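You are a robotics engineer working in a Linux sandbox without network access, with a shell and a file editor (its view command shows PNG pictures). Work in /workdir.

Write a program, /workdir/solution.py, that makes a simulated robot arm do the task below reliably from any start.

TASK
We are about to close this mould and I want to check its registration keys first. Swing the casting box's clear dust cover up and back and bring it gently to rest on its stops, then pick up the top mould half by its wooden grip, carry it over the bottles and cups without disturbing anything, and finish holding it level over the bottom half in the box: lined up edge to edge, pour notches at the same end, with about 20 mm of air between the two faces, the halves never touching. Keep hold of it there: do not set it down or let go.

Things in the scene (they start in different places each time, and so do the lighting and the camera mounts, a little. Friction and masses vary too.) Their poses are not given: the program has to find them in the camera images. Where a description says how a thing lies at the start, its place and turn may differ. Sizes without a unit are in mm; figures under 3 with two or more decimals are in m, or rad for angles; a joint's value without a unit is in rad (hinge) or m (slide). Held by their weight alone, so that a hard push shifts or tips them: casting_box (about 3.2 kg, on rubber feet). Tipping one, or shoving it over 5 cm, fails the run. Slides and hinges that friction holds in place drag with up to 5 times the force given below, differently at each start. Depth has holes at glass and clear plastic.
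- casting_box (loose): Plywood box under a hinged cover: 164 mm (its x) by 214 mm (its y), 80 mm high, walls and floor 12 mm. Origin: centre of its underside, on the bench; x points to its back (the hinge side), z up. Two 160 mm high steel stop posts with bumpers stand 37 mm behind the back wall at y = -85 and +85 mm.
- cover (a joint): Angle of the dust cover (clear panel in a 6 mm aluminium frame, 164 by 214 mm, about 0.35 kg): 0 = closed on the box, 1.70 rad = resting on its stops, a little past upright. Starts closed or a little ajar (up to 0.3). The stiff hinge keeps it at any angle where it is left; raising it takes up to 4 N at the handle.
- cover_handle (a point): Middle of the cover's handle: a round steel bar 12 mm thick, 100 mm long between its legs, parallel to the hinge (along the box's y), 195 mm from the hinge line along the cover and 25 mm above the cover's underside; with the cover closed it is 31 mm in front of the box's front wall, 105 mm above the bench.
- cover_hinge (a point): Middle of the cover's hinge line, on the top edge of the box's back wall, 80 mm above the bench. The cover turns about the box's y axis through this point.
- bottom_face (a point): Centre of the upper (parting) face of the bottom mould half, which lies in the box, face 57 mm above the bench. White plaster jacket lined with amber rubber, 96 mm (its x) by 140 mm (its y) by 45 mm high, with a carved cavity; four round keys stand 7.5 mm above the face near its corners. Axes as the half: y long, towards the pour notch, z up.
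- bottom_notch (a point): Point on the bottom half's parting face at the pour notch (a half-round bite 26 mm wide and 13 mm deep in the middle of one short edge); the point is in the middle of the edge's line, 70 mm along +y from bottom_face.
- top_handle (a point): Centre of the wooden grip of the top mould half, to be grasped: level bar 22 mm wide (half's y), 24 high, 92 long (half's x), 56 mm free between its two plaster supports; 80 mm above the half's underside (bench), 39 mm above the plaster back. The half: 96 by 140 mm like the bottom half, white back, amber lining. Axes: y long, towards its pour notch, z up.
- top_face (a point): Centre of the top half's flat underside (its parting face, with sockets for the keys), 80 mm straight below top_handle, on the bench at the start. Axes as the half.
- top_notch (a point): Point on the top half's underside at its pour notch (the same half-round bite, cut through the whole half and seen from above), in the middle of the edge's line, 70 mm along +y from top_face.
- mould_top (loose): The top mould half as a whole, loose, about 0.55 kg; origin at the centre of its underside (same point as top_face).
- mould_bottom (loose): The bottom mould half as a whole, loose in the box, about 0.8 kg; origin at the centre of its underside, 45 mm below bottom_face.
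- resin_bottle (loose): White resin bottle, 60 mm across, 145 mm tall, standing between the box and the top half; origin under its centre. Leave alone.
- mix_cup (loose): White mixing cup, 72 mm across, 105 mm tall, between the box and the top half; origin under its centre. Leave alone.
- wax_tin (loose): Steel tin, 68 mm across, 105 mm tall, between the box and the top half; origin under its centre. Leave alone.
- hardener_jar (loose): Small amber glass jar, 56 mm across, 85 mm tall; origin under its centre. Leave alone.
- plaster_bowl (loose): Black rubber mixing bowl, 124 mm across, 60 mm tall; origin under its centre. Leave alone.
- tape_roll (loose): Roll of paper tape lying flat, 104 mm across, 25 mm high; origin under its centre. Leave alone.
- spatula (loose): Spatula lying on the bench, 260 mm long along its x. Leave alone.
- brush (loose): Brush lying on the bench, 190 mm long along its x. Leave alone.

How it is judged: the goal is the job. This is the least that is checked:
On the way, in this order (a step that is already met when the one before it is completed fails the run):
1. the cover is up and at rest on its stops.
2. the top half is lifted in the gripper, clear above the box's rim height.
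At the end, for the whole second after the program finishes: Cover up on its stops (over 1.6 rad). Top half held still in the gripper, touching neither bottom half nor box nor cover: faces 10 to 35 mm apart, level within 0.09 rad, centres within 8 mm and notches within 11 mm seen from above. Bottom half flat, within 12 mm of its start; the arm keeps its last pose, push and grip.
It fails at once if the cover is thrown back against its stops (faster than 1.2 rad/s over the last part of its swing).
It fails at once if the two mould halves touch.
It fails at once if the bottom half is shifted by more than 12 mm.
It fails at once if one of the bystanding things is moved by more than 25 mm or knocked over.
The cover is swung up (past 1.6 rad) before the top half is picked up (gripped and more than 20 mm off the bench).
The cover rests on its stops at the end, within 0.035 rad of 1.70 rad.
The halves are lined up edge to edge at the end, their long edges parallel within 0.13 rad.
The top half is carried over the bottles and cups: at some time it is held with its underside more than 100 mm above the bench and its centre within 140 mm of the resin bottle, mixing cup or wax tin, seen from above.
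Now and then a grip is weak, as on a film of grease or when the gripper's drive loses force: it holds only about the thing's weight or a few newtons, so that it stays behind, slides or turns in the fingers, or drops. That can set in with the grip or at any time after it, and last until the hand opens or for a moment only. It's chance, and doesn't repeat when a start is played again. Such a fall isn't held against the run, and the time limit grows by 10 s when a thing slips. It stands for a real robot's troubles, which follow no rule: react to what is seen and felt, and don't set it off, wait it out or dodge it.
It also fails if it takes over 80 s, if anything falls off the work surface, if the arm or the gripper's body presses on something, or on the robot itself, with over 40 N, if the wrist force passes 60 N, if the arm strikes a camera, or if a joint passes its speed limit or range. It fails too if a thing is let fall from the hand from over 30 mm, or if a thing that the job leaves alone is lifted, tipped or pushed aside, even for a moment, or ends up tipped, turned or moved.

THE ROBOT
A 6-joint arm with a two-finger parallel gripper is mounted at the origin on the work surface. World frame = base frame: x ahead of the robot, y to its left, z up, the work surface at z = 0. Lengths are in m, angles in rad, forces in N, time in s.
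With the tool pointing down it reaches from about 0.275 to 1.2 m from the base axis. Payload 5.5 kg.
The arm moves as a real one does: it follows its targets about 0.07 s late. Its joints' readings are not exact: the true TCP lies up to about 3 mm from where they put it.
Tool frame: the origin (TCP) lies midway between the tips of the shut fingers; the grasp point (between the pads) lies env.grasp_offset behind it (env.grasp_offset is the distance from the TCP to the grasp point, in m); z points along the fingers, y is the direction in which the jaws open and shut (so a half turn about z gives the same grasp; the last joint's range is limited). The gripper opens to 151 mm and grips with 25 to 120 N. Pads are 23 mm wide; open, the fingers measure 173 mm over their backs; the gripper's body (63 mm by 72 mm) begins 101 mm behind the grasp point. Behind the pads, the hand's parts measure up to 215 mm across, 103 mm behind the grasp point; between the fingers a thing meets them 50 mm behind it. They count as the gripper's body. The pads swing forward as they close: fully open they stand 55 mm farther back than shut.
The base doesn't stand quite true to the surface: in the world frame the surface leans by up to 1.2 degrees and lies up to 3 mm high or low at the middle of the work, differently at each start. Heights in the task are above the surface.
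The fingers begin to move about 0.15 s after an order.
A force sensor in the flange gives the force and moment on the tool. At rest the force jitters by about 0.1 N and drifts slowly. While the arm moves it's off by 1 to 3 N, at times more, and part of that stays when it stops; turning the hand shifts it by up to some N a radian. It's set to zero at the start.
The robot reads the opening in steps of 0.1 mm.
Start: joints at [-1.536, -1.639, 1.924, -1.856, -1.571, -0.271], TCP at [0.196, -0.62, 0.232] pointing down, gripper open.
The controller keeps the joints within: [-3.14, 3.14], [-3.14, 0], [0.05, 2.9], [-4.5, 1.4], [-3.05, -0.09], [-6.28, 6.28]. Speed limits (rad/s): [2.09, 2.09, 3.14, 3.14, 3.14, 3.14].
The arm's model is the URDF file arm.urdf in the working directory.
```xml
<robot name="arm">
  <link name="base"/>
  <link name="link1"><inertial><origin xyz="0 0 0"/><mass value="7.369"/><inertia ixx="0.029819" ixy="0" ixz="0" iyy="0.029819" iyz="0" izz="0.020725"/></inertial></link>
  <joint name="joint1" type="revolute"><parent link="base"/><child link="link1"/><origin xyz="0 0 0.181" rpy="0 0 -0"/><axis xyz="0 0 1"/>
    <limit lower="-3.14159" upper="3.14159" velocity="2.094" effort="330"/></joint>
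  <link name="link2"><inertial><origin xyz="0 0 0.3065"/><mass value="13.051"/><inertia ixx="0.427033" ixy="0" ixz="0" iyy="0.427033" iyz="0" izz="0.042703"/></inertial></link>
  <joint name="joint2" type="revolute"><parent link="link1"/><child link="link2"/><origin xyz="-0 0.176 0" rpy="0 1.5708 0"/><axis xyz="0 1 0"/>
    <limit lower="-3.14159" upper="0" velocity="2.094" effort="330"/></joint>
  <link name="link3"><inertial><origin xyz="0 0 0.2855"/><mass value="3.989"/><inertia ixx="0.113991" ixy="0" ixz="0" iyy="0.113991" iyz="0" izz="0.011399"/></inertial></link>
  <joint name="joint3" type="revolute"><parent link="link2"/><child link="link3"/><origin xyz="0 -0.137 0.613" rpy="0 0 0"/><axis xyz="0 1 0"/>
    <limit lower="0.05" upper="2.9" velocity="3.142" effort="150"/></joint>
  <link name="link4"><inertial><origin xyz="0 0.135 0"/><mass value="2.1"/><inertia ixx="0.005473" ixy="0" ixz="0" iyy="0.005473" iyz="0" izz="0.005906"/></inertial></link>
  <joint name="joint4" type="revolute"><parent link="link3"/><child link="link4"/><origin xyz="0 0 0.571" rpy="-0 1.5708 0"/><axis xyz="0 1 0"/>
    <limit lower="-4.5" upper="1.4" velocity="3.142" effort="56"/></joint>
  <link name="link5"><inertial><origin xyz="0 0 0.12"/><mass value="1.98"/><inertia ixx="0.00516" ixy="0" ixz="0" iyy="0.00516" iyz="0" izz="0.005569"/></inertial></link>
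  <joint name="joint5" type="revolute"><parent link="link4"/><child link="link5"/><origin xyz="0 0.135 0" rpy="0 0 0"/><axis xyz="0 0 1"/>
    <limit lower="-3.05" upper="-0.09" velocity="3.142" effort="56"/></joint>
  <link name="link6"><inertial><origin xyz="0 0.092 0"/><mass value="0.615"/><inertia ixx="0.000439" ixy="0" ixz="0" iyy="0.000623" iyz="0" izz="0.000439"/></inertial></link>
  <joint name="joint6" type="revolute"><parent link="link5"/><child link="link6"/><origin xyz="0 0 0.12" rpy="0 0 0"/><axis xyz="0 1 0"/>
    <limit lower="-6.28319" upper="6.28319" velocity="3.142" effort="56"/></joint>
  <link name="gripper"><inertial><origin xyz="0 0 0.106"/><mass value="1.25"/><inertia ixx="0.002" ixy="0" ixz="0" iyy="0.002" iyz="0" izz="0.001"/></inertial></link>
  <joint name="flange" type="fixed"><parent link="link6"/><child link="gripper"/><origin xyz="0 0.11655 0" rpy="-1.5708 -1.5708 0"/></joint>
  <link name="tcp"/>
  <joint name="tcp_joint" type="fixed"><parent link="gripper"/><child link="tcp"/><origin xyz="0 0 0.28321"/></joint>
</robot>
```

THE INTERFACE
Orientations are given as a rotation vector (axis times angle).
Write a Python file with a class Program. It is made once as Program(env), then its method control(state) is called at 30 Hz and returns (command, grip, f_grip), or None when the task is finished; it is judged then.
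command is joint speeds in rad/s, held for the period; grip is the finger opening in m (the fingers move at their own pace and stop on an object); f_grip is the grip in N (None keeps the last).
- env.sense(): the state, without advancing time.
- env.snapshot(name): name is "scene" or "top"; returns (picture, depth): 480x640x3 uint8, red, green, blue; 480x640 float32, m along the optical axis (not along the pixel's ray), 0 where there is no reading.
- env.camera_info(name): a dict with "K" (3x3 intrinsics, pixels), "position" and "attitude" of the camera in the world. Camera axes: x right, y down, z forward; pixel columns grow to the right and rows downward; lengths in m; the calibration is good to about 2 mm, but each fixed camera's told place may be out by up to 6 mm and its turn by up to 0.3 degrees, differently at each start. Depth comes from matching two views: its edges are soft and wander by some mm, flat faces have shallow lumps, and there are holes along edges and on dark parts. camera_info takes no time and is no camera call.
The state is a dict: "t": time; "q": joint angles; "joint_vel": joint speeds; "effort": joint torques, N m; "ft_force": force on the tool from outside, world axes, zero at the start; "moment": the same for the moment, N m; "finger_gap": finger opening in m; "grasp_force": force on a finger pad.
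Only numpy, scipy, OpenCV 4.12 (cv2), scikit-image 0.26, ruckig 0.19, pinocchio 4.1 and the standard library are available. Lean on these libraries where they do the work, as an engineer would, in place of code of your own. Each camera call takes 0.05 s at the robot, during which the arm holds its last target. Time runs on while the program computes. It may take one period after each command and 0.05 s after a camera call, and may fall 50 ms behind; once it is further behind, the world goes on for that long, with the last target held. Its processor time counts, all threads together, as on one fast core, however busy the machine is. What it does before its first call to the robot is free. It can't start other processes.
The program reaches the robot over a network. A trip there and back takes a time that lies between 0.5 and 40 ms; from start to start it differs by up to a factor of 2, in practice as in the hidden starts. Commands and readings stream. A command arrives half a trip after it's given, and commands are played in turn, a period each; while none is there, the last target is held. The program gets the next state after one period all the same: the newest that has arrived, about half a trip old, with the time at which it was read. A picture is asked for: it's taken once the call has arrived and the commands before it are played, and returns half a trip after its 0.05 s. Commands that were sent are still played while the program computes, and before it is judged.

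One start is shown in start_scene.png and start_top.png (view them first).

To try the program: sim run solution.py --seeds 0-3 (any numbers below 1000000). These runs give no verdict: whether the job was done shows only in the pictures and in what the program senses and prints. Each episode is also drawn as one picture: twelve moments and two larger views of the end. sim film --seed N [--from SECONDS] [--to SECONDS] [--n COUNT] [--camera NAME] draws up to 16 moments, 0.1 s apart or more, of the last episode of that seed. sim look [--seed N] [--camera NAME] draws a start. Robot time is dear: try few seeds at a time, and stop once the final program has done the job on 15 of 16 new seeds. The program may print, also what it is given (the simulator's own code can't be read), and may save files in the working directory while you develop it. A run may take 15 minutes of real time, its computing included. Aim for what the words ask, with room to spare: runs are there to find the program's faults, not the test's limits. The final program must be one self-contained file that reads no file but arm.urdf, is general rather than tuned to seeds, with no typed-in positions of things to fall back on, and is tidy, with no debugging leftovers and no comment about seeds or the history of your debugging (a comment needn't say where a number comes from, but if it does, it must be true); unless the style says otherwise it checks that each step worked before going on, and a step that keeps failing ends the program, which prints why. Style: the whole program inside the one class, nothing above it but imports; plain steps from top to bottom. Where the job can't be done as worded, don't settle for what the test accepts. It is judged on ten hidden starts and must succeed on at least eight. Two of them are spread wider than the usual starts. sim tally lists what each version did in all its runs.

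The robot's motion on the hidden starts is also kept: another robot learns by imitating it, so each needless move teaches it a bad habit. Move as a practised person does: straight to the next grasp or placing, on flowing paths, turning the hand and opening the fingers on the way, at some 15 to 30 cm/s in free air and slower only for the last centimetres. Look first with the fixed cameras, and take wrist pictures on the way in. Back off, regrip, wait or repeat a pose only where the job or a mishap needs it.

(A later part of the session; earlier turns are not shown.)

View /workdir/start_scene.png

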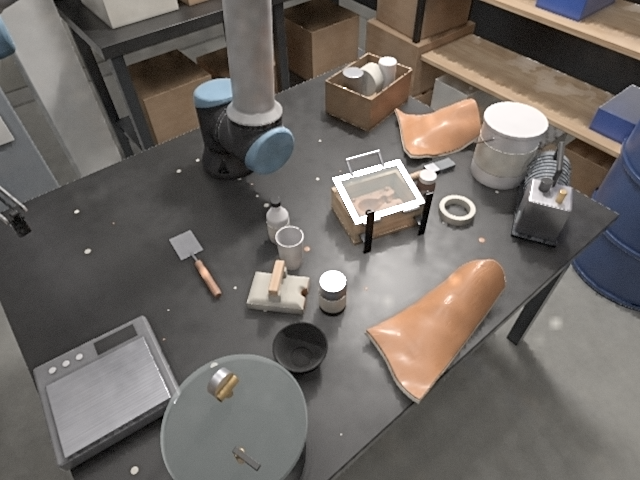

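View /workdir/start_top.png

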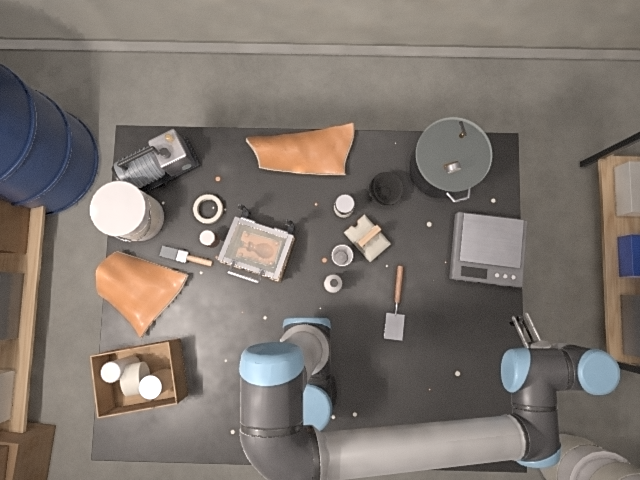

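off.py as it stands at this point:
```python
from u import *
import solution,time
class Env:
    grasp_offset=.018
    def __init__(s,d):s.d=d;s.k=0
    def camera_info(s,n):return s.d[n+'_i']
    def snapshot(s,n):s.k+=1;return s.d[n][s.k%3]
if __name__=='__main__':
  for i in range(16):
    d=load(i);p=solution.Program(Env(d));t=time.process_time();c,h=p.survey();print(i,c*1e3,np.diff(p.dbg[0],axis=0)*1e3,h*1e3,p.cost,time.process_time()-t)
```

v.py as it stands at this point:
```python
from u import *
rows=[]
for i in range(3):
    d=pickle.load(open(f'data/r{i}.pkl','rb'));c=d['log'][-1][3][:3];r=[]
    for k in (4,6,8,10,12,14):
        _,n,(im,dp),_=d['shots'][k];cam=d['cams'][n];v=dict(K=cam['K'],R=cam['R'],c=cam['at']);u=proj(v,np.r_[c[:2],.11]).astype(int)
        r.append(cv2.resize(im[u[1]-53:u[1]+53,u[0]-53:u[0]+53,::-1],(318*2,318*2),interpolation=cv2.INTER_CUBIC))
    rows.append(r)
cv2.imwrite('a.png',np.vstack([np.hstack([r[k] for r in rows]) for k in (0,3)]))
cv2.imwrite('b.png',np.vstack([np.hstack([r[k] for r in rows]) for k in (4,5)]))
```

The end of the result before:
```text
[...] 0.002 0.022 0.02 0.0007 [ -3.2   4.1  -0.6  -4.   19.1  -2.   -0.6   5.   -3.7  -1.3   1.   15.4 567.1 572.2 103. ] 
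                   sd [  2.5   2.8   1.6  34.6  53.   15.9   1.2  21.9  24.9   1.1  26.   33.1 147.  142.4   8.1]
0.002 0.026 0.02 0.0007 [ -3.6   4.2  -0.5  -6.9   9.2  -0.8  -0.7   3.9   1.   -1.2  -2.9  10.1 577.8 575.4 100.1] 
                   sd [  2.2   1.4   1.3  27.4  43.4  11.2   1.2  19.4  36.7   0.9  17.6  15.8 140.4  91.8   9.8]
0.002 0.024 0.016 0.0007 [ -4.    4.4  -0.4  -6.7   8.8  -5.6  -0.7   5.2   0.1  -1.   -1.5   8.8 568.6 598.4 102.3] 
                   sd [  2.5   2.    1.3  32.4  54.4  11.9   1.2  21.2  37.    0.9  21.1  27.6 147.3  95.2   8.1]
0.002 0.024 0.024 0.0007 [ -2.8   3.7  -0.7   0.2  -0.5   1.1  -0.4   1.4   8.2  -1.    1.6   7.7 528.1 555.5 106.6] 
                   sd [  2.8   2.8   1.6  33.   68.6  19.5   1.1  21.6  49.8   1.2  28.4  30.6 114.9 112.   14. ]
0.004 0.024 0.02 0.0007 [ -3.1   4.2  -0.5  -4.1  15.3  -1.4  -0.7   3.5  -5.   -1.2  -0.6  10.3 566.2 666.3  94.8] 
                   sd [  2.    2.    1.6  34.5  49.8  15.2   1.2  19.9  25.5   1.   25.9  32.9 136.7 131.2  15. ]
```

```bash
cd /workdir; cat > o4.py <<'E'
from off import *
P=solution.Program;o=[];ims=[];P.BLOCKS=(((0.048, 0.070, 0), (0.048, 0.070, .026), (0.03, 0.052, 0.041)),P.BLOCKS[1]);P.PRIOR=(10,10,1e5,1e4,1e4,3)
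for i in range(16):
    p=P(Env(load(i)));c,h=p.survey();r=[];p.faces,p.edges=p.half_model();gs=np.r_[h[:2],0,0,0,h[2]];hs=[]
    for v in p.dbg[1]:
        c=p.find_cover(v);X=[];T=[]
        for a,b in((.064,.089),):
          for s in(-1,1):
            for t in np.linspace(-.9,.9,30): X+=[(s*a,t*b,0),(t*a,s*b,0)];T+=[(0,1,0),(1,0,0)]
        R=p.turn(*c[2:]);X=(np.array(X)+p.WINDOW)@R.T+np.r_[c[:2],.08];T=np.array(T)@R.T;cam=v['camera']
        m=p.match_edges(cam,v['colour'],X,T,2);z=((X.mean(0)-cam['at'])@cam['R'])[2]/cam['K'][0,0]
        r+=list(least_squares(lambda d:m(X+cam['R'][:,:2]@d*z)/.4,[0.,0.],loss='soft_l1').x*10)
        a=p.fit_half([v],gs);b=p.fit_half([v],gs,((.02,0),(.01,0),(.01,0)));r+=list((a-b)[:2]*1e3);hs.append((a,b,c))
        if i<4:
            u=p.project(cam,a[:3]+[0,0,.04]).astype(int)-40;sl=np.s_[u[1]:u[1]+80,u[0]:u[0]+80]
            im=cv2.resize(v['colour'][sl][...,::-1],(480,480),interpolation=cv2.INTER_CUBIC).clip(0,255).astype('u1')
            Z=np.zeros((480,640));Z[v['depth']>0]=p.cloud(v)[:,2];Z=cv2.resize(Z[sl],(480,480))
            for l in(.013,.066):cv2.drawContours(im,cv2.findContours((Z>l).astype('u1'),1,1)[0],-1,(0,0,255))
            ims.append(im)
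    r+=list((hs[1][0]-hs[0][0])[:2]*1e3)+list((hs[1][1]-hs[0][1])[:2]*1e3)+[(hs[1][2]-hs[0][2])[2]*1e3]
    o.append(r);print(np.array(r))
print(np.mean(o,0),np.std(o,0))
cv2.imwrite('a.png',np.vstack([np.hstack(ims[i*4:i*4+4]) for i in range(2)]))
E
export OMP_NUM_THREADS=1 OPENBLAS_NUM_THREADS=1; python o4.py
```

View /workdir/a.png

```text
[-1.3  3.9  2.   1.2  3.4 -4.6 -6.4  3.  -4.2  1.5  4.2 -0.3 -6.8]
[-0.8  1.7  1.3 -0.2  1.6 -2.1 -3.3  5.7 -2.7  3.5  1.9 -2.3 -2.3]
[-1.8  1.8  5.2  1.7  5.  -0.2 -5.1  1.7 -3.8  1.6  6.4  1.6 -9.4]
[-0.7 -0.6  1.2 -6.9  4.4  0.9 -5.1  0.5 -2.4  2.4  3.8 -5.  -2.1]
[-0.9 -6.5  2.5 -1.2 -2.1  1.5 -1.1  0.3  4.4 -1.8  8.  -3.3  7.3]
[-0.2  0.3 -2.3  0.5  3.6 -3.7 -2.1  2.2  0.5  5.2  0.3  3.4 10. ]
[ 0.2  2.1 -4.2 -2.   1.4 -2.3 -2.1  1.1 -2.1  3.  -4.3 -0.1  1.2]
[  0.7   1.4   6.4  -2.6   2.2   4.2  -4.6   2.1  -5.8   4.9   5.2   0.3 -15.3]
[ 1.2  0.3 -2.3 -3.3  0.3  1.2 -5.2  1.9 -3.6  7.1 -0.7  1.8 -6.2]
[ 0.1  0.7  1.1  3.7  3.6 -3.9 -3.4  6.2 -3.4  2.9  1.1  0.4 -0.8]
[-1.5  2.7  0.1  0.2  6.  -3.6 -6.7  4.1 -2.4  3.8  4.4 -0.1 -8.7]
[ 5.7 -0.2 -4.2 -1.6  2.  -1.5 -3.4  5.4 -3.8  3.5 -4.6 -3.5 -3.3]
[ 0.3  4.8 -1.2  6.3  1.5 -0.2 -6.1 -0.3 -2.8  2.1  2.1  8.7 -4. ]
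[ 2.6 -2.4  2.   0.4  3.4 -4.  -5.4  0.3 -3.   2.5  4.4  2.5 -7. ]
[ 1.5 -0.3  3.8 -5.   3.   1.5 -5.3  2.5 -4.4  5.2  4.7 -2.3 -0.5]
[ 0.8  0.5  3.4 -1.4  6.8 -2.9 -5.7  0.7 -6.3  5.2  2.9  3.1 -8.1]
[ 0.4  0.6  0.9 -0.6  2.9 -1.2 -4.4  2.3 -2.9  3.3  2.5  0.3 -3.5] [1.8 2.5 3.  3.1 2.1 2.5 1.6 2.  2.4 2.  3.4 3.2 6.1]
```

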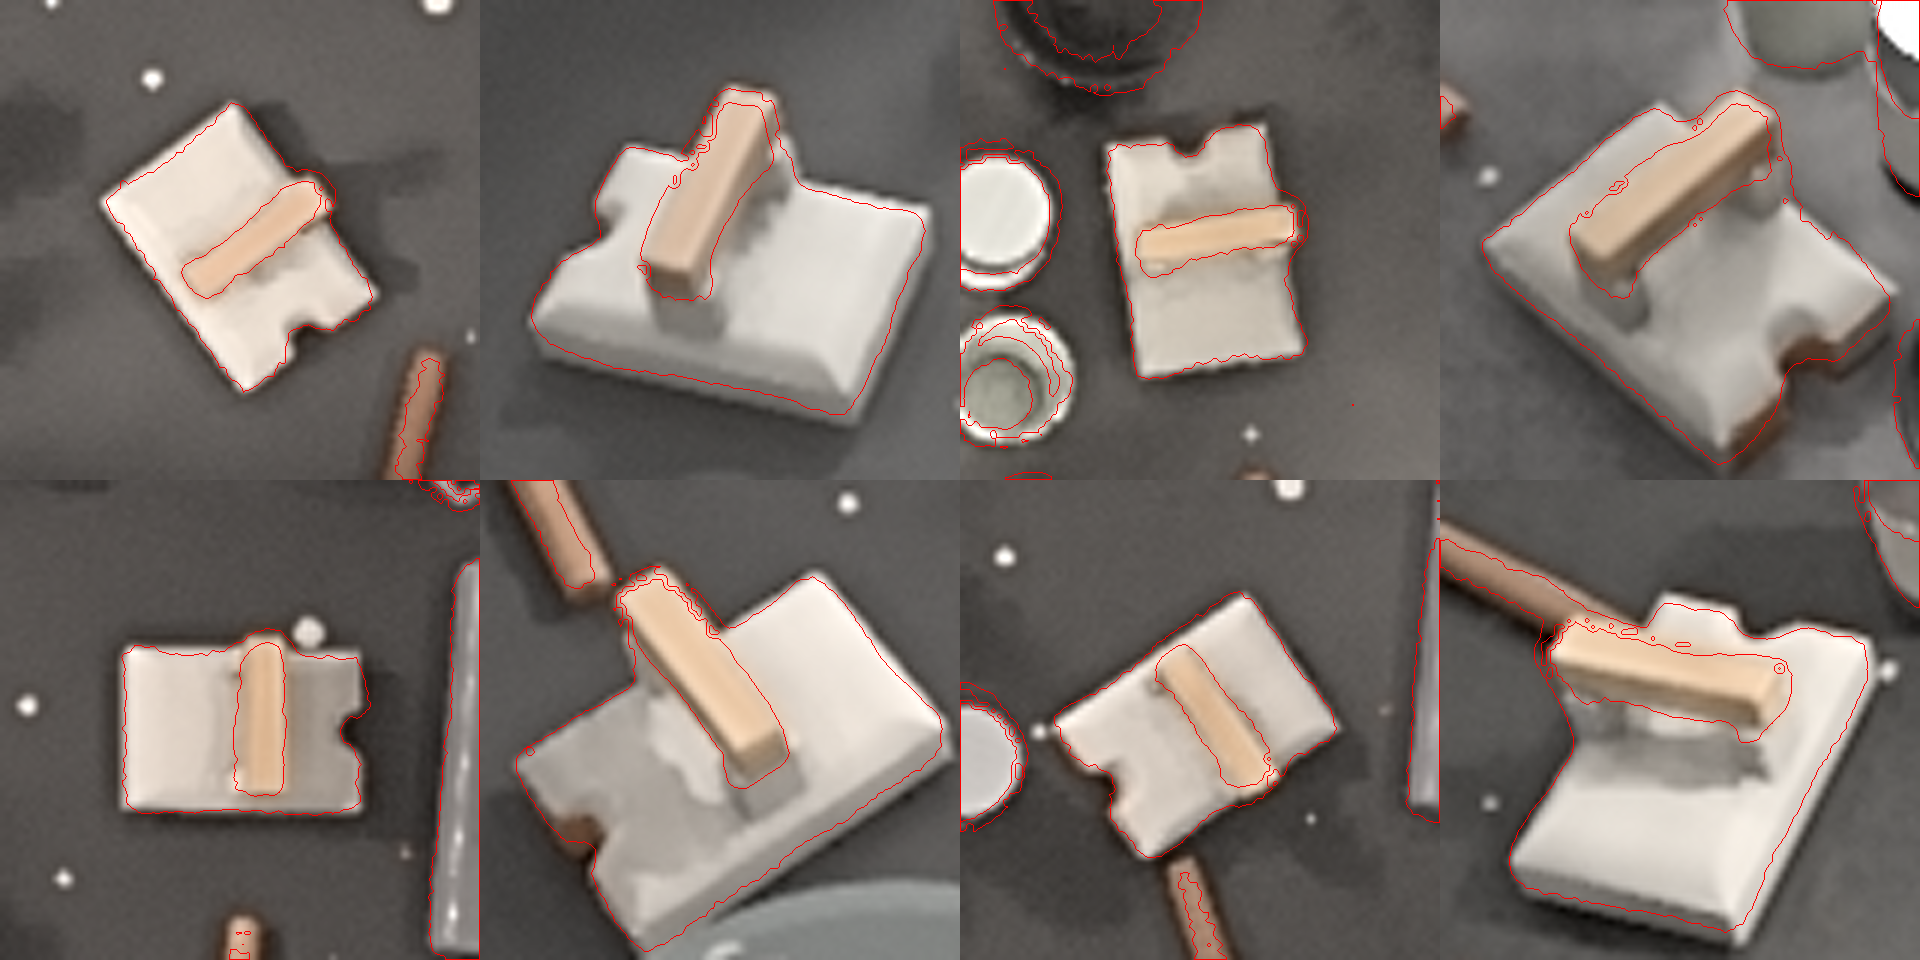

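```bash
cd /workdir; cat > o5.py <<'E'
from off import *
P=solution.Program;o=[];P.BLOCKS=(((0.048, 0.070, 0), (0.048, 0.070, .026), (0.028, 0.05, 0.041)),P.BLOCKS[1]);P.PRIOR=(10,10,1e5,1e4,1e4,3)
def dots(p,v):
    g=v['colour'][...,0];t=g-cv2.medianBlur(g.astype('u1'),15);n,l,s,c=cv2.connectedComponentsWithStats((t>35).astype('u1'));out=[]
    Z=np.zeros((480,640));Z[v['depth']>0]=p.cloud(v)[:,2]
    for k in range(1,n):
        x,y=c[k].round().astype(int)
        if 3<=s[k,4]<50 and max(s[k,2:4])<9 and 8<x<630 and 8<y<470 and abs(Z[y-5:y+6,x-5:x+6]).mean()<.005:
            w=np.clip(t[y-5:y+6,x-5:x+6]-15,0,None);cy,cx=ni.center_of_mass(w);r=p.rays(v['camera'],np.array([x-5+cx]),np.array([y-5+cy]))[0];a=v['camera']['at'];out.append((a-r*a[2]/r[2])[:2])
    return np.array(out)
res={};ps=[]
for i in range(16):
    p=P(Env(load(i)));c,h=p.survey();p.faces,p.edges=p.half_model();gs=np.r_[h[:2],0,0,0,h[2]];V=p.dbg[1]
    A,B=[dots(p,v) for v in V];D=np.linalg.norm(A[:,None]-B,axis=2);a,b=np.nonzero(D<.012);w=(np.r_[c[:2],0]+p.turn(c[2])@p.WINDOW)[:2];A=A[a]-w;B=B[b]-w
    f=least_squares(lambda x:((B@Rz(x[2])[:2,:2].T+x[:2]-A)*1e3).ravel(),[0,0,0.],loss='soft_l1');x=f.x
    cam=V[1]['camera'];W=np.r_[w,0];cam['at']=Rz(x[2])@(cam['at']-W)+W+np.r_[x[:2],0];cam['R']=Rz(x[2])@cam['R']
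    a,b=[p.fit_half([v],gs) for v in V];o.append(np.r_[x,-np.diff(p.dbg[0][:,2]),(b-a)[:2]]*1e3);print(len(A),'%.1f'%f.fun.std(),o[-1])
    at,ax=p.frame(a);ps.append((V,a))
    for k,v in enumerate(V):
        cam=v['camera'];sp,T,m,n=(p.edges@ax.T).transpose(1,0,2);sp=sp+at;s=cam['at']-sp;sh=((s*m).sum(1)>0)^((s*n).sum(1)>0)
        f=p.match_edges(cam,v['colour'],sp[sh],T[sh],2);out=np.cross(s,T)[sh];out/=np.linalg.norm(out,axis=1)[:,None];out*=np.sign((out*(m+n)[sh]).sum(1))[:,None]
        r0=f(sp[sh]);r1=f(sp[sh]+out*.001);ok=abs(r1-r0)>.15
        for z,r in zip(p.edges[sh,0,2][ok],(-r0[ok]/(r1-r0)[ok])):res.setdefault((k,round(z*1e3)),[]).append(r)
print(np.mean(o,0),np.std(o,0));pickle.dump(ps,open('data/reg.pkl','wb'))
for k in sorted(res):
    if len(res[k])>60:print(k,len(res[k]),np.percentile(res[k],[25,50,75]))
E
export OMP_NUM_THREADS=1 OPENBLAS_NUM_THREADS=1; python o5.py
```

```text
13 1.8 [ 1.  -0.9  1.9  6.8 -2.4  0.5]
12 2.4 [-0.4 -1.5  2.   2.3 -2.4  1.7]
13 1.4 [ 0.1 -1.1  1.8  9.4 -2.7  0.7]
17 3.6 [ 1.2 -1.1 -0.6  2.1 -1.6  1.5]
9 2.4 [ 2.  -0.4 -5.8 -7.3  2.2 -1. ]
12 1.5 [  0.8  -3.7  -6.8 -10.   -2.3   2. ]
20 3.8 [ 1.4 -1.3  1.1 -1.2 -0.4  1.7]
12 2.0 [ 0.6 -1.9  7.  15.3 -2.6  3.1]
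11 1.6 [-0.3 -3.5 -0.7  6.2 -4.3  3.6]
11 1.4 [ 0.4 -1.1 -1.4  0.8 -3.5  2. ]
15 1.3 [ 0.1 -2.1 -0.3  8.7 -2.1  1.6]
13 1.9 [ 1.2 -1.7  0.2  3.3 -2.5  1.7]
15 1.4 [ 1.4 -1.4 -1.1  4.  -1.8  0.7]
9 1.9 [ 0.2 -1.5  1.3  7.  -2.2  0.9]
16 1.0 [ 0.5 -1.9  1.5  0.5 -3.2  3.2]
12 2.6 [ 1.  -2.2  5.9  8.1 -2.9  2.9]
[ 0.7 -1.7  0.4  3.5 -2.2  1.7] [0.7 0.8 3.4 6.1 1.4 1.1]
(0, 0) 700 [-0.6  0.   0.6]
(0, 26) 867 [0.  0.6 1.2]
(0, 68) 333 [-3.  -1.8  0.6]
(0, 92) 425 [-2.3 -1.1 -0.6]
(1, 0) 708 [-2.9 -1.7 -1.2]
(1, 26) 714 [1.3 2.1 2.9]
(1, 68) 346 [-1.9 -1.2 -0.4]
(1, 92) 374 [-1.6 -0.4  0.8]
```

```bash
cd /workdir; cp solution.py v2.py; cat > solution.py <<'E'
import cv2
import numpy as np
import pinocchio as pin
from scipy import ndimage
from scipy.optimize import least_squares
from scipy.spatial import ConvexHull
from skimage.filters import threshold_otsu
from skimage.measure import find_contours


class Program:
    """Swings the casting box's cover up, then holds the top mould half over the bottom half.

    Places are given in the bench frame: the world frame, levelled on the bench as the cameras see it.
    A pose is (x, y, z, roll, pitch, yaw). The hand's frame lies at the grasp point, with x along the
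    jaws' travel and z towards the wrist. The cover is (hinge x, hinge y, box yaw, opening angle).
    """

    DT = 1 / 30
    TRIES = 4
    UP = np.array([0.0, 0.0, 1.0])

    # Cameras
    CAMERAS = ("top", "scene")
    AHEAD = np.array([0.5, 0.0, 0.0])  # middle of the part of the bench that is searched
    SEARCH = np.array([0.4, 0.6])  # half its size
    CELL = 0.004  # grid of the height map

    # Hand
    TOOL_AXES = np.array([[0.0, 1.0, 0.0], [1.0, 0.0, 0.0], [0.0, 0.0, -1.0]])
    HAND_LENGTH = 0.38  # from the grasp point to the wrist
    WRIST_REACH = (0.33, 1.05)  # comfortable distances from the base axis
    SPEED = 0.28
    CARRY_HEIGHT = 0.29  # of the grasp point: the half clears the bottle and shows above the cover

    # Box and cover; points on the cover are measured from the middle of the hinge
    RIM = 0.080
    STOP = 1.70
    HANDLE = np.array([-0.195, 0.0, 0.025])
    HANDLE_THICKNESS = 0.012
    WINDOW = np.array([-0.082, 0.0, 0.003])  # centre of the clear panel
    WINDOW_SIZE = np.array([0.128, 0.178])

    # Mould
    BOTTOM_FACE = 0.057
    AIR = 0.020
    GRIP = np.array([0.0, 0.0, 0.077])  # where the top half is grasped
    # The top half's plaster body and wooden grip, as hulls of rectangles (half x, half y, height)
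    BLOCKS = (((0.0485, 0.0705, 0.003), (0.0485, 0.0705, 0.028), (0.028, 0.050, 0.041)),
              ((0.0455, 0.0103, 0.0685), (0.0455, 0.0103, 0.0915)))

    class Failed(Exception):
        """A step that cannot be done."""

    def __init__(self, env):
        self.model = pin.buildModelFromUrdf("arm.urdf")
        self.data = self.model.createData()
        self.tcp = self.model.getFrameId("tcp")
        self.templates = self.half_templates()
        self.faces, self.edges = self.half_shape()
        self.env = env
        self.tool = pin.SE3(self.TOOL_AXES, -env.grasp_offset * self.UP)
        self.steps = self.job()

    def control(self, state):
        self.state = state
        try:
            return next(self.steps, None)
        except self.Failed as why:
            print("Stopped:", why)
            return None

    # ------------------------------------------------------------------ the job

    def job(self):
        # 1. Find the bench, the box and the top half.
        cover, half = self.survey()
        self.read_start()

        # 2. Swing the cover onto its stops and go on to the top half, which clears the view of the box.
        for _ in range(self.TRIES):
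            felt_stops = yield from self.raise_cover(cover)
            at_grip = yield from self.leave_cover(half, felt_stops)
            views = self.look()
            cover = self.refit_cover(views, cover)
            if cover[3] > self.STOP - (0.03 if felt_stops else 0.01):
                break
            print(f"The cover stands at {cover[3]:.2f} rad, short of its stops.")
        else:
            raise self.Failed("the cover could not be brought to its stops")
        bottom = self.find_bottom(views[0], cover)
        goal = pin.SE3(bottom.rotation, bottom.translation + self.AIR * self.UP)

        # 3. Grip the top half, carry it over the bottles and lower it over the bottom half.
        for _ in range(self.TRIES):
            if (at_grip and (yield from self.grip_half()) and (yield from self.carry(half, goal, cover))
                    and (yield from self.lower(goal))):
                print(f"Done: the cover stands at {cover[3]:.3f} rad and the top half is held over the bottom half.")
                return
            print("The top half is not held: looking for it again.")
            half = yield from self.find_half_again(half)
            at_grip = yield from self.reach_half(half, [])
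        raise self.Failed("the top half keeps slipping from the fingers")

    def raise_cover(self, cover):
        """Takes the handle, swings the cover and lets go. True if the stops were felt."""
        grasp = self.hand_pose(self.on_handle(cover, cover[3]), either_way=True)
        above = grasp[:3] + max(0.08, 0.23 - grasp[2]) * self.frame(grasp).rotation[:, 2]
        way = [np.r_[self.pose[:2], self.CARRY_HEIGHT]] if self.pose[2] < 0.2 else []
        self.gap, self.squeeze = 0.036, 30.0
        felt_stops = ((yield from self.travel(way + [above], grasp))
                      and (yield from self.grip_handle()) and (yield from self.swing(cover)))
        self.gap = 0.036
        yield from self.wait(1.0, lambda: self.state["finger_gap"] > 0.02)
        return felt_stops

    def on_handle(self, cover, angle):
        """The hand on the handle. It leans about half as far as the cover: the round bar turns in the pads."""
        bar, shut, raised = (self.cover_frame(np.r_[cover[:3], a]).act(self.HANDLE) for a in (angle, 0, self.STOP))
        first = max(-0.15, (self.WRIST_REACH[0] - np.hypot(*shut[:2])) / self.HAND_LENGTH)
        last = min(0.8, (self.WRIST_REACH[1] - np.hypot(*raised[:2])) / self.HAND_LENGTH)
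        return self.frame(np.r_[bar, 0, first + (last - first) * angle / self.STOP, cover[2]])

    def grip_handle(self):
        """Closes softly, and centres the hand on the bar when one pad meets it first."""
        jaws = self.frame(self.pose).rotation[:, 0]
        free, shift = [], None
        for tick in range(60):
            if tick < 7:  # the fingers have not begun to move yet
                free.append(self.force())
                self.no_load = np.mean(free[-3:], axis=0)
            push = (self.force() - self.no_load) @ jaws
            if shift is None and tick >= 7 and abs(push) > 2:
                shift = np.sign(push) * max(0, self.state["finger_gap"] - self.HANDLE_THICKNESS) / 2
            move = 0.0
            if shift:
                move = np.clip(shift, -0.04 * self.DT, 0.04 * self.DT)
                shift -= move
            self.gap = max(0.0, self.gap - 0.045 * self.DT)
            yield self.step(self.pose + np.r_[move * jaws, 0, 0, 0])
            if self.gap == 0 and (self.state["grasp_force"] > 20 or self.state["finger_gap"] < 0.005):
                break
        return 0.005 < self.state["finger_gap"] < 0.016

    def swing(self, cover):
        """Follows the handle's arc, giving way across it, until the push rises at the stops."""
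        angle, rate, drag = cover[3], 0.0, []
        give = self.pose[:3] - self.on_handle(cover, angle).translation
        while angle < self.STOP + 0.15 and self.state["finger_gap"] > 0.005:
            rate = min(rate + 2 * self.DT, 0.85, 0.08 + 3 * max(0, self.STOP - angle))
            angle += rate * self.DT
            axes = self.cover_frame(np.r_[cover[:3], angle]).rotation
            along = np.cross(axes[:, 1], axes @ self.HANDLE) / np.linalg.norm(self.HANDLE)
            force = self.force() - self.no_load
            drag.append(-force @ along)
            if angle > self.STOP - 0.05 and len(drag) > 12 and drag[-1] > np.median(drag[-14:-4]) + 2.5:
                return True
            if np.linalg.norm(force) > 40:
                break
            across = force + drag[-1] * along
            give += 0.0006 * self.DT * across * max(0, 1 - 2 / (np.linalg.norm(across) + 1e-9))
            hand = self.hand_pose(self.on_handle(cover, angle), either_way=True)
            yield self.step(hand + np.r_[give, 0, 0, 0])
        return False

    def leave_cover(self, half, felt_stops):
        """Draws off the handle and goes to the top half's grip, or only stands aside if the swing failed."""
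        clear = self.pose[:3] + 0.04 * (self.frame(self.pose).rotation[:, 2] + self.UP)
        clear[2] = max(clear[2], 0.25)
        if felt_stops:
            return (yield from self.reach_half(half, [clear]))
        yield from self.travel([clear], np.r_[half.translation[:2], self.CARRY_HEIGHT, 0, 0, self.pose[5]], (0.2, 1))
        return False

    def reach_half(self, half, way):
        grasp = self.hand_pose(half * pin.SE3(np.eye(3), self.GRIP), either_way=True)
        rise = 0.18 if way else np.clip(self.pose[2] - grasp[2] - 0.01, 0.04, 0.18)
        above = grasp[:3] + rise * half.rotation[:, 2]
        return (yield from self.travel(way + [above], grasp, (0.1, 0.8), opening=0.056))

    def grip_half(self):
        self.gap, self.squeeze = 0.0, 70.0
        yield from self.wait(1.0, lambda: self.state["grasp_force"] > 50)
        return self.holding()

    def holding(self):
        return 0.015 < self.state["finger_gap"] < 0.027

    def carry(self, half, goal, cover):
        """Lifts straight up, crosses the bottles while turning, and comes in past the raised cover's side."""
        self.in_hand = self.frame(self.pose).actInv(half)
        over = self.hand_pose(goal * self.in_hand.inverse())
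        over[2] = self.CARRY_HEIGHT
        way = [np.r_[self.pose[:2], self.CARRY_HEIGHT]]
        box = self.frame(np.r_[over[:3], 0, 0, cover[2]])
        behind, beside, _ = box.actInv(way[0])
        if behind > 0.02:
            way.append(box.act(np.array([0, np.copysign(0.2, beside), 0])))
        length = np.linalg.norm(np.diff([self.pose[:3], *way, over[:3]], axis=0), axis=1).sum()
        turn_from = max(0.0, 0.22 - self.pose[2]) / length
        return (yield from self.travel(way, over, (turn_from, 0.97), keep=self.holding))

    def lower(self, goal):
        """Sees how the half sits in the fingers, lowers it to the goal and checks that it has stayed so."""
        yield from self.wait(0.1)
        hand = self.frame(self.pose)
        seen = self.see_held(hand * self.in_hand)
        if not self.holding():
            return False
        if seen is None:
            raise self.Failed("the top half cannot be made out in the hand")
        self.in_hand = hand.actInv(seen)
        place = self.hand_pose(goal * self.in_hand.inverse())
        if not (yield from self.travel([place[:3] + 0.06 * self.UP], place, (0, 0.6), keep=self.holding)):
            return False
        yield from self.wait(0.2)
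        return self.holding()

    def find_half_again(self, half):
        """Looks where the half was; if it is not there, takes the arm out of the view and searches the bench."""
        if self.holding():
            raise self.Failed("the top half met something on its way")
        self.gap = 0.056
        if self.pose[2] < half.translation[2] + 0.13:
            yield from self.travel([], np.r_[self.pose[:2], half.translation[2] + 0.14, self.pose[3:]])
        yield from self.wait(1.0, lambda: self.state["finger_gap"] > 0.05)
        seen = self.fit_half(self.look(), half)
        if seen is None:
            bearing = np.arctan2(self.pose[1], self.pose[0]) - 0.8
            aside = np.r_[0.45 * np.cos(bearing), 0.45 * np.sin(bearing), 0.33, 0, 0, self.pose[5]]
            yield from self.travel([np.r_[self.pose[:2], 0.33]], aside)
            seen = self.find_half(self.look(count=2))
        return seen

    # ------------------------------------------------------------------ moving

    @staticmethod
    def frame(pose):
        return pin.SE3(pin.rpy.rpyToMatrix(np.array(pose[3:])), np.array(pose[:3]))

    def cover_frame(self, cover):
        return self.frame(np.r_[cover[:2], self.RIM, 0, cover[3], cover[2]])

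    def force(self):
        return self.state["ft_force"] @ self.bench.rotation

    def read_start(self):
        self.q = np.array(self.state["q"])
        pin.framesForwardKinematics(self.model, self.data, self.q)
        hand = self.bench.actInv(self.data.oMf[self.tcp]) * self.tool.inverse()
        self.pose = np.r_[hand.translation, pin.rpy.matrixToRpy(hand.rotation)]

    def hand_pose(self, hand, either_way=False):
        """The pose for a hand frame that takes the least turning within the last joint's range."""
        roll, pitch, yaw = pin.rpy.matrixToRpy(hand.rotation)
        half_turns = np.arange(-4, 5, 1 if either_way else 2)
        turns = yaw + np.pi * half_turns - self.pose[5]
        best = half_turns[np.argmin(np.abs(turns) + 100 * (np.abs(self.q[5] - turns) > 5.0))]
        sign = -1 if best % 2 else 1
        return np.r_[hand.translation, sign * roll, sign * pitch, yaw + np.pi * best]

    def step(self, pose):
        """The command that takes the joint targets to a hand pose in one period."""
        self.pose = pose
        goal = self.bench * self.frame(pose) * self.tool
        q = self.q.copy()
        for _ in range(3):
            jacobian = pin.computeFrameJacobian(self.model, self.data, q, self.tcp)
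            pin.framesForwardKinematics(self.model, self.data, q)
            error = pin.log(self.data.oMf[self.tcp].actInv(goal)).vector
            q += np.linalg.solve(jacobian.T @ jacobian + 1e-6 * np.eye(6), jacobian.T @ error)
        in_range = np.all((self.model.lowerPositionLimit < q) & (q < self.model.upperPositionLimit))
        if np.linalg.norm(error) > 0.002 or not in_range:
            raise self.Failed("the path leaves the arm's reach")
        speed = (q - self.q) / self.DT
        speed /= max(1.0, np.max(np.abs(speed) / (0.85 * self.model.velocityLimit)))
        self.q += speed * self.DT
        return speed, self.gap, self.squeeze

    def wait(self, seconds, until=lambda: False):
        for _ in range(round(seconds / self.DT)):
            if until():
                return
            yield self.step(self.pose)

    def travel(self, way, end, turning=(0.0, 0.8), opening=None, keep=lambda: True):
        """Moves past the way points to the end pose, turning the hand over the given share of the path.

        Brakes and returns False if keep() ceases to hold or the hand comes down on something.
        """
        path = self.rounded([self.pose[:3], *way, end[:3]])
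        arc = np.r_[0, np.cumsum(np.linalg.norm(np.diff(path, axis=0), axis=1))]
        first, turn = self.pose[3:], end[3:] - self.pose[3:]
        turn_from, turn_to = np.multiply(turning, arc[-1])
        turning_speed = min(self.SPEED, 1.8 * (turn_to - turn_from) / max(np.abs(turn).max(), 1e-6))
        gone = [0.0]
        while gone[-1] < arc[-1]:
            speed = turning_speed if turn_from <= gone[-1] < turn_to else self.SPEED
            gone.append(min(arc[-1], gone[-1] + self.DT * min(speed, 0.04 + 5 * (arc[-1] - gone[-1]))))
        poses = np.column_stack([*(np.interp(gone, arc, x) for x in path.T),
                                 first + np.outer(np.interp(gone, (turn_from, turn_to), (0, 1)), turn)])
        window = np.hanning(13)
        poses = ndimage.convolve1d(np.pad(poses, ((4, 5), (0, 0)), "edge"), window / window.sum(), 0, mode="nearest")
        for pose in poses:
            stride = pose - self.pose
            if stride[2] < 0 and self.force()[2] > 15:
                return False
            if not keep():
                for share in (0.8, 0.6, 0.4, 0.2):
                    yield self.step(self.pose + share * stride)
                return False
            if opening and np.linalg.norm(pose[:3] - path[0]) > 0.05:
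                self.gap = opening
            yield self.step(pose)
        return True

    def rounded(self, corners):
        """A dense path through the corners, with these rounded off, bowed out where it comes near the base."""
        path = [corners[0]]
        u = np.linspace(0, 1, 30)[:, None]
        for before, corner, after in zip(corners, corners[1:], corners[2:]):
            a, b = (leg * 0.07 / max(0.14, np.linalg.norm(leg)) for leg in (before - corner, after - corner))
            path += [*np.linspace(path[-1], corner + a, 30), *(corner + (1 - u) ** 2 * a + u ** 2 * b)]
        path = np.array(path + [*np.linspace(path[-1], corners[-1], 30)])
        radius = np.hypot(path[:, 0], path[:, 1])
        nearest = min(self.WRIST_REACH[0] + 0.05, *np.hypot(*np.transpose(corners)[:2]))
        path[:, :2] *= np.maximum(1, nearest / radius)[:, None]
        return path

    # ------------------------------------------------------------------ cameras

    def look(self, names=CAMERAS, count=1):
        """One view per camera, each the mean of some pictures."""
        views = []
        for name in names:
            pictures, depths = (np.float32(x) for x in zip(*(self.env.snapshot(name) for _ in range(count))))
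            depth = depths.sum(axis=0) / np.maximum(np.sum(depths > 0, axis=0, dtype=np.float32), 1)
            views.append({"camera": self.cameras[name], "colour": pictures.mean(axis=0), "depth": depth})
        return views

    @staticmethod
    def rays(camera, u, v):
        return np.c_[u, v, np.ones(len(u))] @ (camera["R"] @ np.linalg.inv(camera["K"])).T

    @staticmethod
    def project(camera, points):
        local = (points - camera["at"]) @ camera["R"]
        return (local @ camera["K"].T)[..., :2] / local[..., 2:]

    @staticmethod
    def sample(image, pixels):
        return cv2.remap(image, pixels.astype(np.float32), None, cv2.INTER_CUBIC)

    @staticmethod
    def placed(frame, points):
        return points @ frame.rotation.T + frame.translation

    def cloud(self, view, mask=True):
        v, u = np.nonzero((view["depth"] > 0) & mask)
        return view["camera"]["at"] + self.rays(view["camera"], u, v) * view["depth"][v, u, None]

    def match_edges(self, camera, image, points, tangents, reach):
        """Finds the strongest edge within reach (pixels) of each point.

        Returns a function giving the distances in pixels from those edges to the points, once moved.
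        """
        pixels = self.project(camera, points)
        normals = (self.project(camera, points + 0.001 * tangents) - pixels)[:, ::-1] * (1, -1)
        normals /= np.linalg.norm(normals, axis=1, keepdims=True)
        offsets = np.linspace(-reach, reach, 25)
        lines, across = pixels[:, None] + offsets[:, None] * normals[:, None], 0.6 * normals[:, None]
        change = self.sample(image, lines + across) - self.sample(image, lines - across)
        contrast = np.linalg.norm(np.atleast_3d(change), axis=2)
        best = contrast.argmax(axis=1)
        weight = np.minimum(contrast.max(axis=1) / 30, 1) * (0 < best) * (best < len(offsets) - 1)
        found = pixels + offsets[best, None] * normals
        return lambda moved: weight * np.sum((self.project(camera, moved) - found) * normals, axis=1)

    def survey(self):
        """Levels both cameras on the bench, makes them agree on the cover, and finds the top half."""
        self.cameras = {}
        for name in self.CAMERAS:
            info = self.env.camera_info(name)
            self.cameras[name] = {"K": np.array(info["K"]), "at": np.array(info["position"]),
                                  "R": pin.exp3(np.array(info["attitude"]))}
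        views = self.look(count=2)
        benches = [self.find_bench(view) for view in views]
        self.bench = pin.SE3.Interpolate(*benches, 0.5)
        for camera, bench in zip(self.cameras.values(), benches):
            camera["at"], camera["R"] = bench.actInv(camera["at"]), bench.rotation.T @ camera["R"]
        covers = [self.find_cover(view) for view in views]
        windows = np.array([self.cover_frame(cover).act(self.WINDOW)[:2] for cover in covers])
        if np.linalg.norm(windows[0] - windows[1]) > 0.035:
            raise self.Failed("the cameras disagree about where the box is")
        for camera, window in zip(self.cameras.values(), windows):
            camera["at"][:2] += windows.mean(axis=0) - window
        return np.mean(covers, axis=0), self.find_half(views)

    def find_bench(self, view):
        sparse = np.zeros(view["depth"].shape, bool)
        sparse[::3, ::3] = True
        points = self.cloud(view, sparse) - self.AHEAD
        points = points[np.all(np.abs(points) < (*self.SEARCH, 0.035), axis=1)]
        terms = np.c_[points[:, :2], np.ones(len(points))]
        flat = np.ones(len(points), bool)
        for band in (0.015, 0.01, 0.01, 0.01):
            plane = np.linalg.lstsq(terms[flat], points[flat, 2], rcond=None)[0]
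            flat = np.abs(terms @ plane - points[:, 2]) < band
        lean = pin.exp3(np.array([plane[1], -plane[0], 0.0]))
        return pin.SE3(lean, self.AHEAD + plane[2] * self.UP - lean @ self.AHEAD)

    # ------------------------------------------------------------------ seeing the cover

    def depth_holes(self, view):
        """For each large hole in the depth: the rays along its outline and the points just around it."""
        holes = cv2.morphologyEx(np.uint8(view["depth"] == 0), cv2.MORPH_OPEN, np.ones((3, 3)))
        _, labels, stats, _ = cv2.connectedComponentsWithStats(holes, connectivity=4)
        area = stats[:, cv2.CC_STAT_AREA]
        for label in np.flatnonzero((150 < area) & (area < 5000)):
            hole = np.uint8(labels == label)
            left, top, width, height, _ = stats[label]
            v, u = max(find_contours(np.pad(hole[top:top + height, left:left + width], 1), 0.5), key=len).T
            around = self.cloud(view, cv2.dilate(hole, np.ones((5, 5))) > hole)
            if 0.05 < np.median(around[:, 2]) < 0.25:
                yield view["camera"]["at"], self.rays(view["camera"], u + left - 1, v + top - 1), around

    def window_misfit(self, cover, eye, rays):
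        """How far (mm) each ray passes from the edge of the clear panel, which lies sunk in its frame."""
        frame = self.cover_frame(cover)
        eye, rays = frame.actInv(eye) - self.WINDOW, rays @ frame.rotation
        hits = [eye[:2] + rays[:, :2] * (np.copysign(level, eye[2]) - eye[2]) / rays[:, 2:] for level in (0.001, 0.003)]
        return 1000 * np.max(np.abs(hits) - self.WINDOW_SIZE / 2, axis=(0, 2))

    def best_window(self, fits):
        fits = [fit for fit in fits if np.median(np.abs(fit.fun)) < 2.5]
        if not fits:
            raise self.Failed("the cover's clear panel is not seen")
        return min(fits, key=lambda fit: np.mean(np.abs(fit.fun))).x

    def find_cover(self, view):
        """Fits the nearly shut cover, its handle towards the robot, to the hole its panel leaves in the depth."""
        def misfit(cover, eye, rays, around):
            height = self.placed(self.cover_frame(cover).inverse(), around)[:, 2]
            return np.r_[self.window_misfit(cover, eye, rays), 100 * (height - 0.006)]

        fits = []
        for eye, rays, around in self.depth_holes(view):
            if np.ptp(around[:, :2], axis=0).min() < 0.1:
                continue
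            for yaw in (-0.7, 0.0, 0.7):
                hinge = around.mean(axis=0) - self.cover_frame([0, 0, yaw, 0]).act(self.WINDOW)
                fits.append(least_squares(misfit, np.r_[hinge[:2], yaw, 0.15], args=(eye, rays, around),
                                          loss="soft_l1", x_scale=(1, 1, 10, 10), ftol=1e-4, max_nfev=25))
        return self.best_window(fits)

    def refit_cover(self, views, known):
        """Finds the cover at any angle, on a box that can hardly have moved."""
        def misfit(cover, eye, rays):
            return np.r_[self.window_misfit(cover, eye, rays), (cover - known)[:3] * (2000, 2000, 200)]

        guesses = [np.r_[known[:3], angle] for angle in np.arange(0, 1.8, 0.05)]
        centres = np.array([self.cover_frame(guess).act(self.WINDOW) for guess in guesses])
        fits = []
        for view in views:
            for eye, rays, around in self.depth_holes(view):
                near = np.flatnonzero(np.linalg.norm(centres - around.mean(axis=0), axis=1) < 0.06)
                if len(near):
                    guess = min((guesses[k] for k in near), key=lambda g: np.abs(misfit(g, eye, rays)).mean())
                    fits.append(least_squares(misfit, guess, args=(eye, rays), loss="soft_l1",
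                                              x_scale=(1, 1, 10, 10), ftol=1e-4, max_nfev=25))
        return self.best_window(fits)

    # ------------------------------------------------------------------ seeing the bottom half

    def find_bottom(self, view, cover):
        """The bottom half's face, from its amber lining: 88 by 136 mm, running out to the notched edge."""
        camera = view["camera"]
        amber = view["colour"][..., 0] - view["colour"][..., 1]
        middle = self.cover_frame(np.r_[cover[:3], 0]).act(self.WINDOW)

        def face(p):
            return self.frame(np.r_[p[:2], self.BOTTOM_FACE, 0, 0, p[2]])

        def patch(p, xs, ys):
            points = self.placed(face(p), np.mgrid[xs, ys, :1][..., 0].T / 1000)
            return points, self.sample(amber, self.project(camera, points))

        points, shade = patch(np.r_[middle[:2], cover[2]], slice(-68, 69), slice(-93, 94))
        labels, _ = ndimage.label(ndimage.grey_opening(shade, 7) > threshold_otsu(shade))
        lining = labels == 1 + np.bincount(labels.ravel(), minlength=2)[1:].argmax()
        if not 0.7 < lining.sum() / (88 * 136) < 1.25:
            raise self.Failed("the bottom half is not seen in the box")
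        centre, size, degrees = cv2.minAreaRect(np.float32(points[lining][:, :2]))
        guesses = [np.r_[centre, np.radians(degrees + 90 * (size[0] > size[1]) + flip)] for flip in (0, 180)]
        p = min(guesses, key=lambda guess: patch(guess, slice(-7, 8), slice(58, 65))[1].mean())

        outline = np.array([((x, y, 0), (0, 1, 0)) for x in (-0.044, 0.044) for y in np.linspace(-0.058, 0.062, 36)]
                           + [((side * x, y, 0), (1, 0, 0)) for y in (-0.066, 0.070) for side in (-1, 1)
                              for x in np.linspace(0.018, 0.038, 10)])
        for reach in (2.0, 1.5):
            match = self.match_edges(camera, amber, self.placed(face(p), outline[:, 0]),
                                     outline[:, 1] @ face(p).rotation.T, reach)
            p = least_squares(lambda p: match(self.placed(face(p), outline[:, 0])), p, loss="soft_l1", f_scale=0.4).x
        return face(p)

    # ------------------------------------------------------------------ seeing the top half

    def half_templates(self):
        """Height maps of the top half on the bench, every ten degrees, with the masks they count within."""
        x, y = np.mgrid[-24:25, -24:25] * self.CELL
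        templates = []
        for yaw in np.radians(np.arange(0, 180, 10)):
            a, b = np.abs(x * np.cos(yaw) + y * np.sin(yaw)), np.abs(y * np.cos(yaw) - x * np.sin(yaw))
            outside = np.maximum(a - 0.048, b - 0.070)
            height = np.where((a < 0.046) & (b < 0.011), 0.092, 0.041 * (outside < 0))
            templates.append((yaw, np.float32(ndimage.gaussian_filter(height, 0.8)), np.float32(outside < 0.012)))
        return templates

    def half_shape(self):
        """The planes of each block, and spots along the edges as (place, tangent, normals on either side)."""
        faces, edges = [], []
        for rectangles in self.BLOCKS:
            hull = ConvexHull([(i * x, j * y, z) for x, y, z in rectangles for i in (-1, 1) for j in (-1, 1)])
            faces.append(np.unique(hull.equations.round(6), axis=0))
            for pair in ([f, g] for f, others in enumerate(hull.neighbors) for g in others if f < g):
                m, n = hull.equations[pair, :3]
                a, b = hull.points[np.intersect1d(*hull.simplices[pair])]
                length = np.linalg.norm(b - a)
                if m @ n < 0.999:
                    tangent = (b - a) / length
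                    edges += [(a + s * tangent, tangent, m, n) for s in np.arange(0.005, length - 0.004, 0.004)]
        edges = np.array(edges)
        in_notch = (np.abs(edges[:, 0, 0]) < 0.016) & (edges[:, 0, 1] > 0.055)
        return faces, edges[~in_notch]

    def half_distance(self, half, points):
        local = self.placed(half.inverse(), points)
        return np.min([np.max(planes[:, :3] @ local.T + planes[:, 3:], axis=0) for planes in self.faces], axis=0)

    def find_half(self, views):
        """Searches the top camera's height map for the top half, then tells its ends apart by the notch."""
        corner, shape = self.AHEAD[:2] - self.SEARCH, np.round(2 * self.SEARCH / self.CELL).astype(int)
        points = self.cloud(views[0])
        cells = np.round((points[:, :2] - corner) / self.CELL).astype(int)
        inside = np.all((cells >= 0) & (cells < shape), axis=1) & (points[:, 2] < 0.3)
        points, cells = points[inside], cells[inside]
        height = np.full(shape, -1, np.float32)
        np.maximum.at(height, tuple(cells.T), np.float32(points[:, 2]))
        height = height[tuple(ndimage.distance_transform_edt(height < -0.05, return_indices=True)[1])]
        matches = []
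        for yaw, template, mask in self.templates:
            cost, _, cell, _ = cv2.minMaxLoc(cv2.matchTemplate(height, template, cv2.TM_SQDIFF, mask=mask))
            matches.append((cost / mask.sum(), *(corner + self.CELL * np.add(cell[::-1], len(mask) // 2)), yaw))
        _, x, y, yaw = min(matches)
        half = self.fit_half(views, self.frame(np.r_[x, y, 0, 0, 0, yaw]))
        if half is None:
            raise self.Failed("the top half is not seen standing with its grip up")

        def end_height(frame):
            x, y, z = self.placed(frame.inverse(), points).T
            end = np.abs(y - 0.061) < 0.007
            return z[end & (np.abs(x) < 0.008)].mean() - z[end & (np.abs(np.abs(x) - 0.027) < 0.009)].mean()

        return min(half, half * self.frame(np.r_[0, 0, 0, 0, 0, np.pi]), key=end_height)

    def match_outline(self, view, half, reach):
        """Matches the spots of the half's outline that nothing hides to the edges in a picture."""
        camera = view["camera"]
        spots, tangents, m, n = (self.edges @ half.rotation.T).transpose(1, 0, 2)
        spots = spots + half.translation
        sight = spots - camera["at"]
        nearest = cv2.erode(np.where(view["depth"] > 0, view["depth"], np.float32(9)), np.ones((3, 3)))
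        nearest = ndimage.map_coordinates(nearest, self.project(camera, spots).T[::-1], order=0)
        shown = (np.sum(sight * m, axis=1) * np.sum(sight * n, axis=1) < 0) & (nearest > sight @ camera["R"][:, 2] - 0.025)
        match = self.match_edges(camera, view["colour"], spots, tangents, reach)
        return lambda moved: match(self.placed(moved, self.edges[:, 0]))[shown]

    def fit_half(self, views, guess, free=(0, 1, 2, 3, 4, 5)):
        """Fits the top half near a guess: first to the depth, then to its outline and its flat back.

        Only the listed parts of its pose may change. Returns None if the half is not there.
        """
        def moved(change):
            pose = np.zeros(6)
            pose[list(free)] = change
            return guess * self.frame(pose * (1, 1, 1, 20, 20, 20))

        def misfit(change):
            half = moved(change)
            return np.concatenate([self.half_distance(half, points) / 0.004, change / 0.005,
                                   *(outline(half) / 0.4 for outline in outlines)])

        steps = [cv2.morphologyEx(cv2.medianBlur(view["depth"], 3), cv2.MORPH_GRADIENT, np.ones((3, 3))) for view in views]
        cloud = np.vstack([self.cloud(view, step < 0.012) for view, step in zip(views, steps)])
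        cloud = cloud[(np.linalg.norm(cloud - guess.translation, axis=1) < 0.14) & (cloud[:, 2] > 0.012)]
        change = np.zeros(len(free))
        for band, reach in ((0.03, 0), (0.015, 0), (0.008, 0), (0.008, 2.5), (0.008, 1.5), (0.008, 1.2)):
            half = moved(change)
            points, outlines = cloud[np.abs(self.half_distance(half, cloud)) < band], []
            if reach:
                from_back = np.abs(self.placed(half.inverse(), points) - (0, 0, 0.041))
                points = points[np.all(from_back < (0.028, 0.050, band), axis=1)]
                outlines = [self.match_outline(view, half, reach) for view in views]
            if len(points) < 50:
                return None
            change = least_squares(misfit, change, loss="cauchy", x_scale=0.01, ftol=1e-3, max_nfev=12).x
        half = moved(change)
        distances = np.abs(np.concatenate([outline(half) for outline in outlines]))
        self.quality = len(points), len(distances), np.sum((0 < distances) & (distances < 0.6))
        return half if np.sum((0 < distances) & (distances < 0.6)) > max(30, 0.55 * len(distances)) else None

    def see_held(self, expected):
        """The half in the fingers. The flat pads let it slide, and turn only about the line between them."""
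        views = self.look(["scene"], 2)
        seen = self.fit_half(views, expected, free=(0, 1, 2, 4))
        if seen is not None and np.linalg.norm(pin.log3(expected.actInv(seen).rotation)) > 0.05:
            return seen
        return self.fit_half(views, expected, free=(0, 1, 2))
E
python - <<'E'
s=open('wrap.txt').read()
s+='''    def job(s):
        yield from Base.job(s)
        s.look(count=2)
        yield from s.wait(1.0)
        s.look(count=1)
    def fit_half(s, views, guess, **k):
        s.quality=None; r=Base.fit_half(s,views,guess,**k)
        d=None if r is None else guess.actInv(r)
        print('fit %.1f'%s.state['t'],k,s.quality,d and (np.r_[d.translation,pin.rpy.matrixToRpy(d.rotation)]*1e3).round(1).tolist())
        return r
'''
open('wrap.txt','w').write(s)
E
cat > o6.py <<'E'
from off import *
import pinocchio as pin
P=solution.Program
def v6(f):return np.r_[f.translation,pin.rpy.matrixToRpy(f.rotation)]*1e3
class REnv:
    grasp_offset=.018
    def __init__(s,d):s.d=d;s.k=0
    def camera_info(s,n):return s.d['info'][n]
    def snapshot(s,n):s.k+=1;assert s.d['shots'][s.k-1][1]==n;return s.d['shots'][s.k-1][2]
if __name__=='__main__':
  for i in range(16):
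    p=P(Env(load(i)));t=time.process_time();c,h=p.survey();print(i,c*1e3,v6(h),p.quality,round(time.process_time()-t,2))
  for i in range(3):
    p=P(REnv(pickle.load(open(f'data/r{i}.pkl','rb'))));c,h=p.survey();V=p.look(count=2)
    for v in V:
        try:print((p.refit_cover([v],c)-c*[1,1,1,0])*1e3)
        except Exception as e:print(e)
    b=p.find_bottom(V[0],c);print(' bottom',v6(p.cover_frame(c*[1,1,1,0]).actInv(b)))
E
export OMP_NUM_THREADS=1 OPENBLAS_NUM_THREADS=1; python o6.py
```

```text
0 [ 587.2  119.3 -366.6  167.1] [ 446.  -288.5    0.6   12.2    3.3 2200.8] (663, 308, np.int64(282)) 0.5
1 [658.5  81.8 137.5 255.9] [  555.8  -232.1    -0.5    -4.6    -8.8 -1420.3] (660, 301, np.int64(191)) 0.44
2 [ 585.4  162.9 -379.    87.2] [  538.7  -367.6    -0.7     8.4    -3.7 -3141.6] (761, 304, np.int64(229)) 0.52
3 [ 674.2   -5.1 -357.4  123.9] [ 447.7 -357.6    0.2   15.4    4.6  611.2] (604, 280, np.int64(231)) 0.37
4 [613.1 233.8 -46.  263.2] [ 555.5 -322.5   -1.1    1.3    8.9 -876.1] (765, 308, np.int64(233)) 0.36
5 [690.4 186.5 -74.5  17.4] [ 553.3 -356.1   -1.6   -2.4   12.3 1369. ] (724, 277, np.int64(163)) 0.52
6 [718.   33.6 -90.1  39.6] [ 587.9 -342.9   -1.8   -5.    -0.8 1490.6] (746, 290, np.int64(191)) 0.38
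7 [ 604.7  113.3 -356.1  240.7] [ 544.  -223.     0.4   18.5   11.1  303.1] (658, 291, np.int64(190)) 0.31
8 [679.1 209.1 -23.2  34.5] [ 485.6 -167.3   -1.2   12.1    9.   496.4] (591, 285, np.int64(193)) 0.51
9 [673.6 136.9 351.4 165.7] [ 460.7 -213.6   -1.9   -2.1   12.3 -704.3] (666, 308, np.int64(209)) 0.5
10 [ 597.2  164.9 -334.   129.5] [ 616.8 -201.6   -0.1   18.    23.   -30.8] (736, 296, np.int64(217)) 0.38
11 [664.9 122.5  52.7 291.3] [  398.3  -267.2    -1.     10.2    19.2 -1714.2] (656, 263, np.int64(183)) 0.42
12 [ 670.2  180.  -172.8  270.5] [  583.   -248.8    -1.2    -8.9    42.  -2916.4] (711, 298, np.int64(232)) 0.51
13 [ 657.1  105.5 -537.   273.4] [  546.3  -291.7    -0.5    -9.6    -0.7 -2582.3] (666, 303, np.int64(255)) 0.45
Traceback (most recent call last):
  File "/workdir/o6.py", line 12, in <module>
    p=P(Env(load(i)));t=time.process_time();c,h=p.survey();print(i,c*1e3,v6(h),p.quality,round(time.process_time()-t,2))
                                                ~~~~~~~~^^
  File "/workdir/solution.py", line 397, in survey
    return np.mean(covers, axis=0), self.find_half(views)
                                    ~~~~~~~~~~~~~~^^^^^^^
  File "/workdir/solution.py", line 557, in find_half
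    raise self.Failed("the top half is not seen standing with its grip up")
solution.Program.Failed: the top half is not seen standing with its grip up
```

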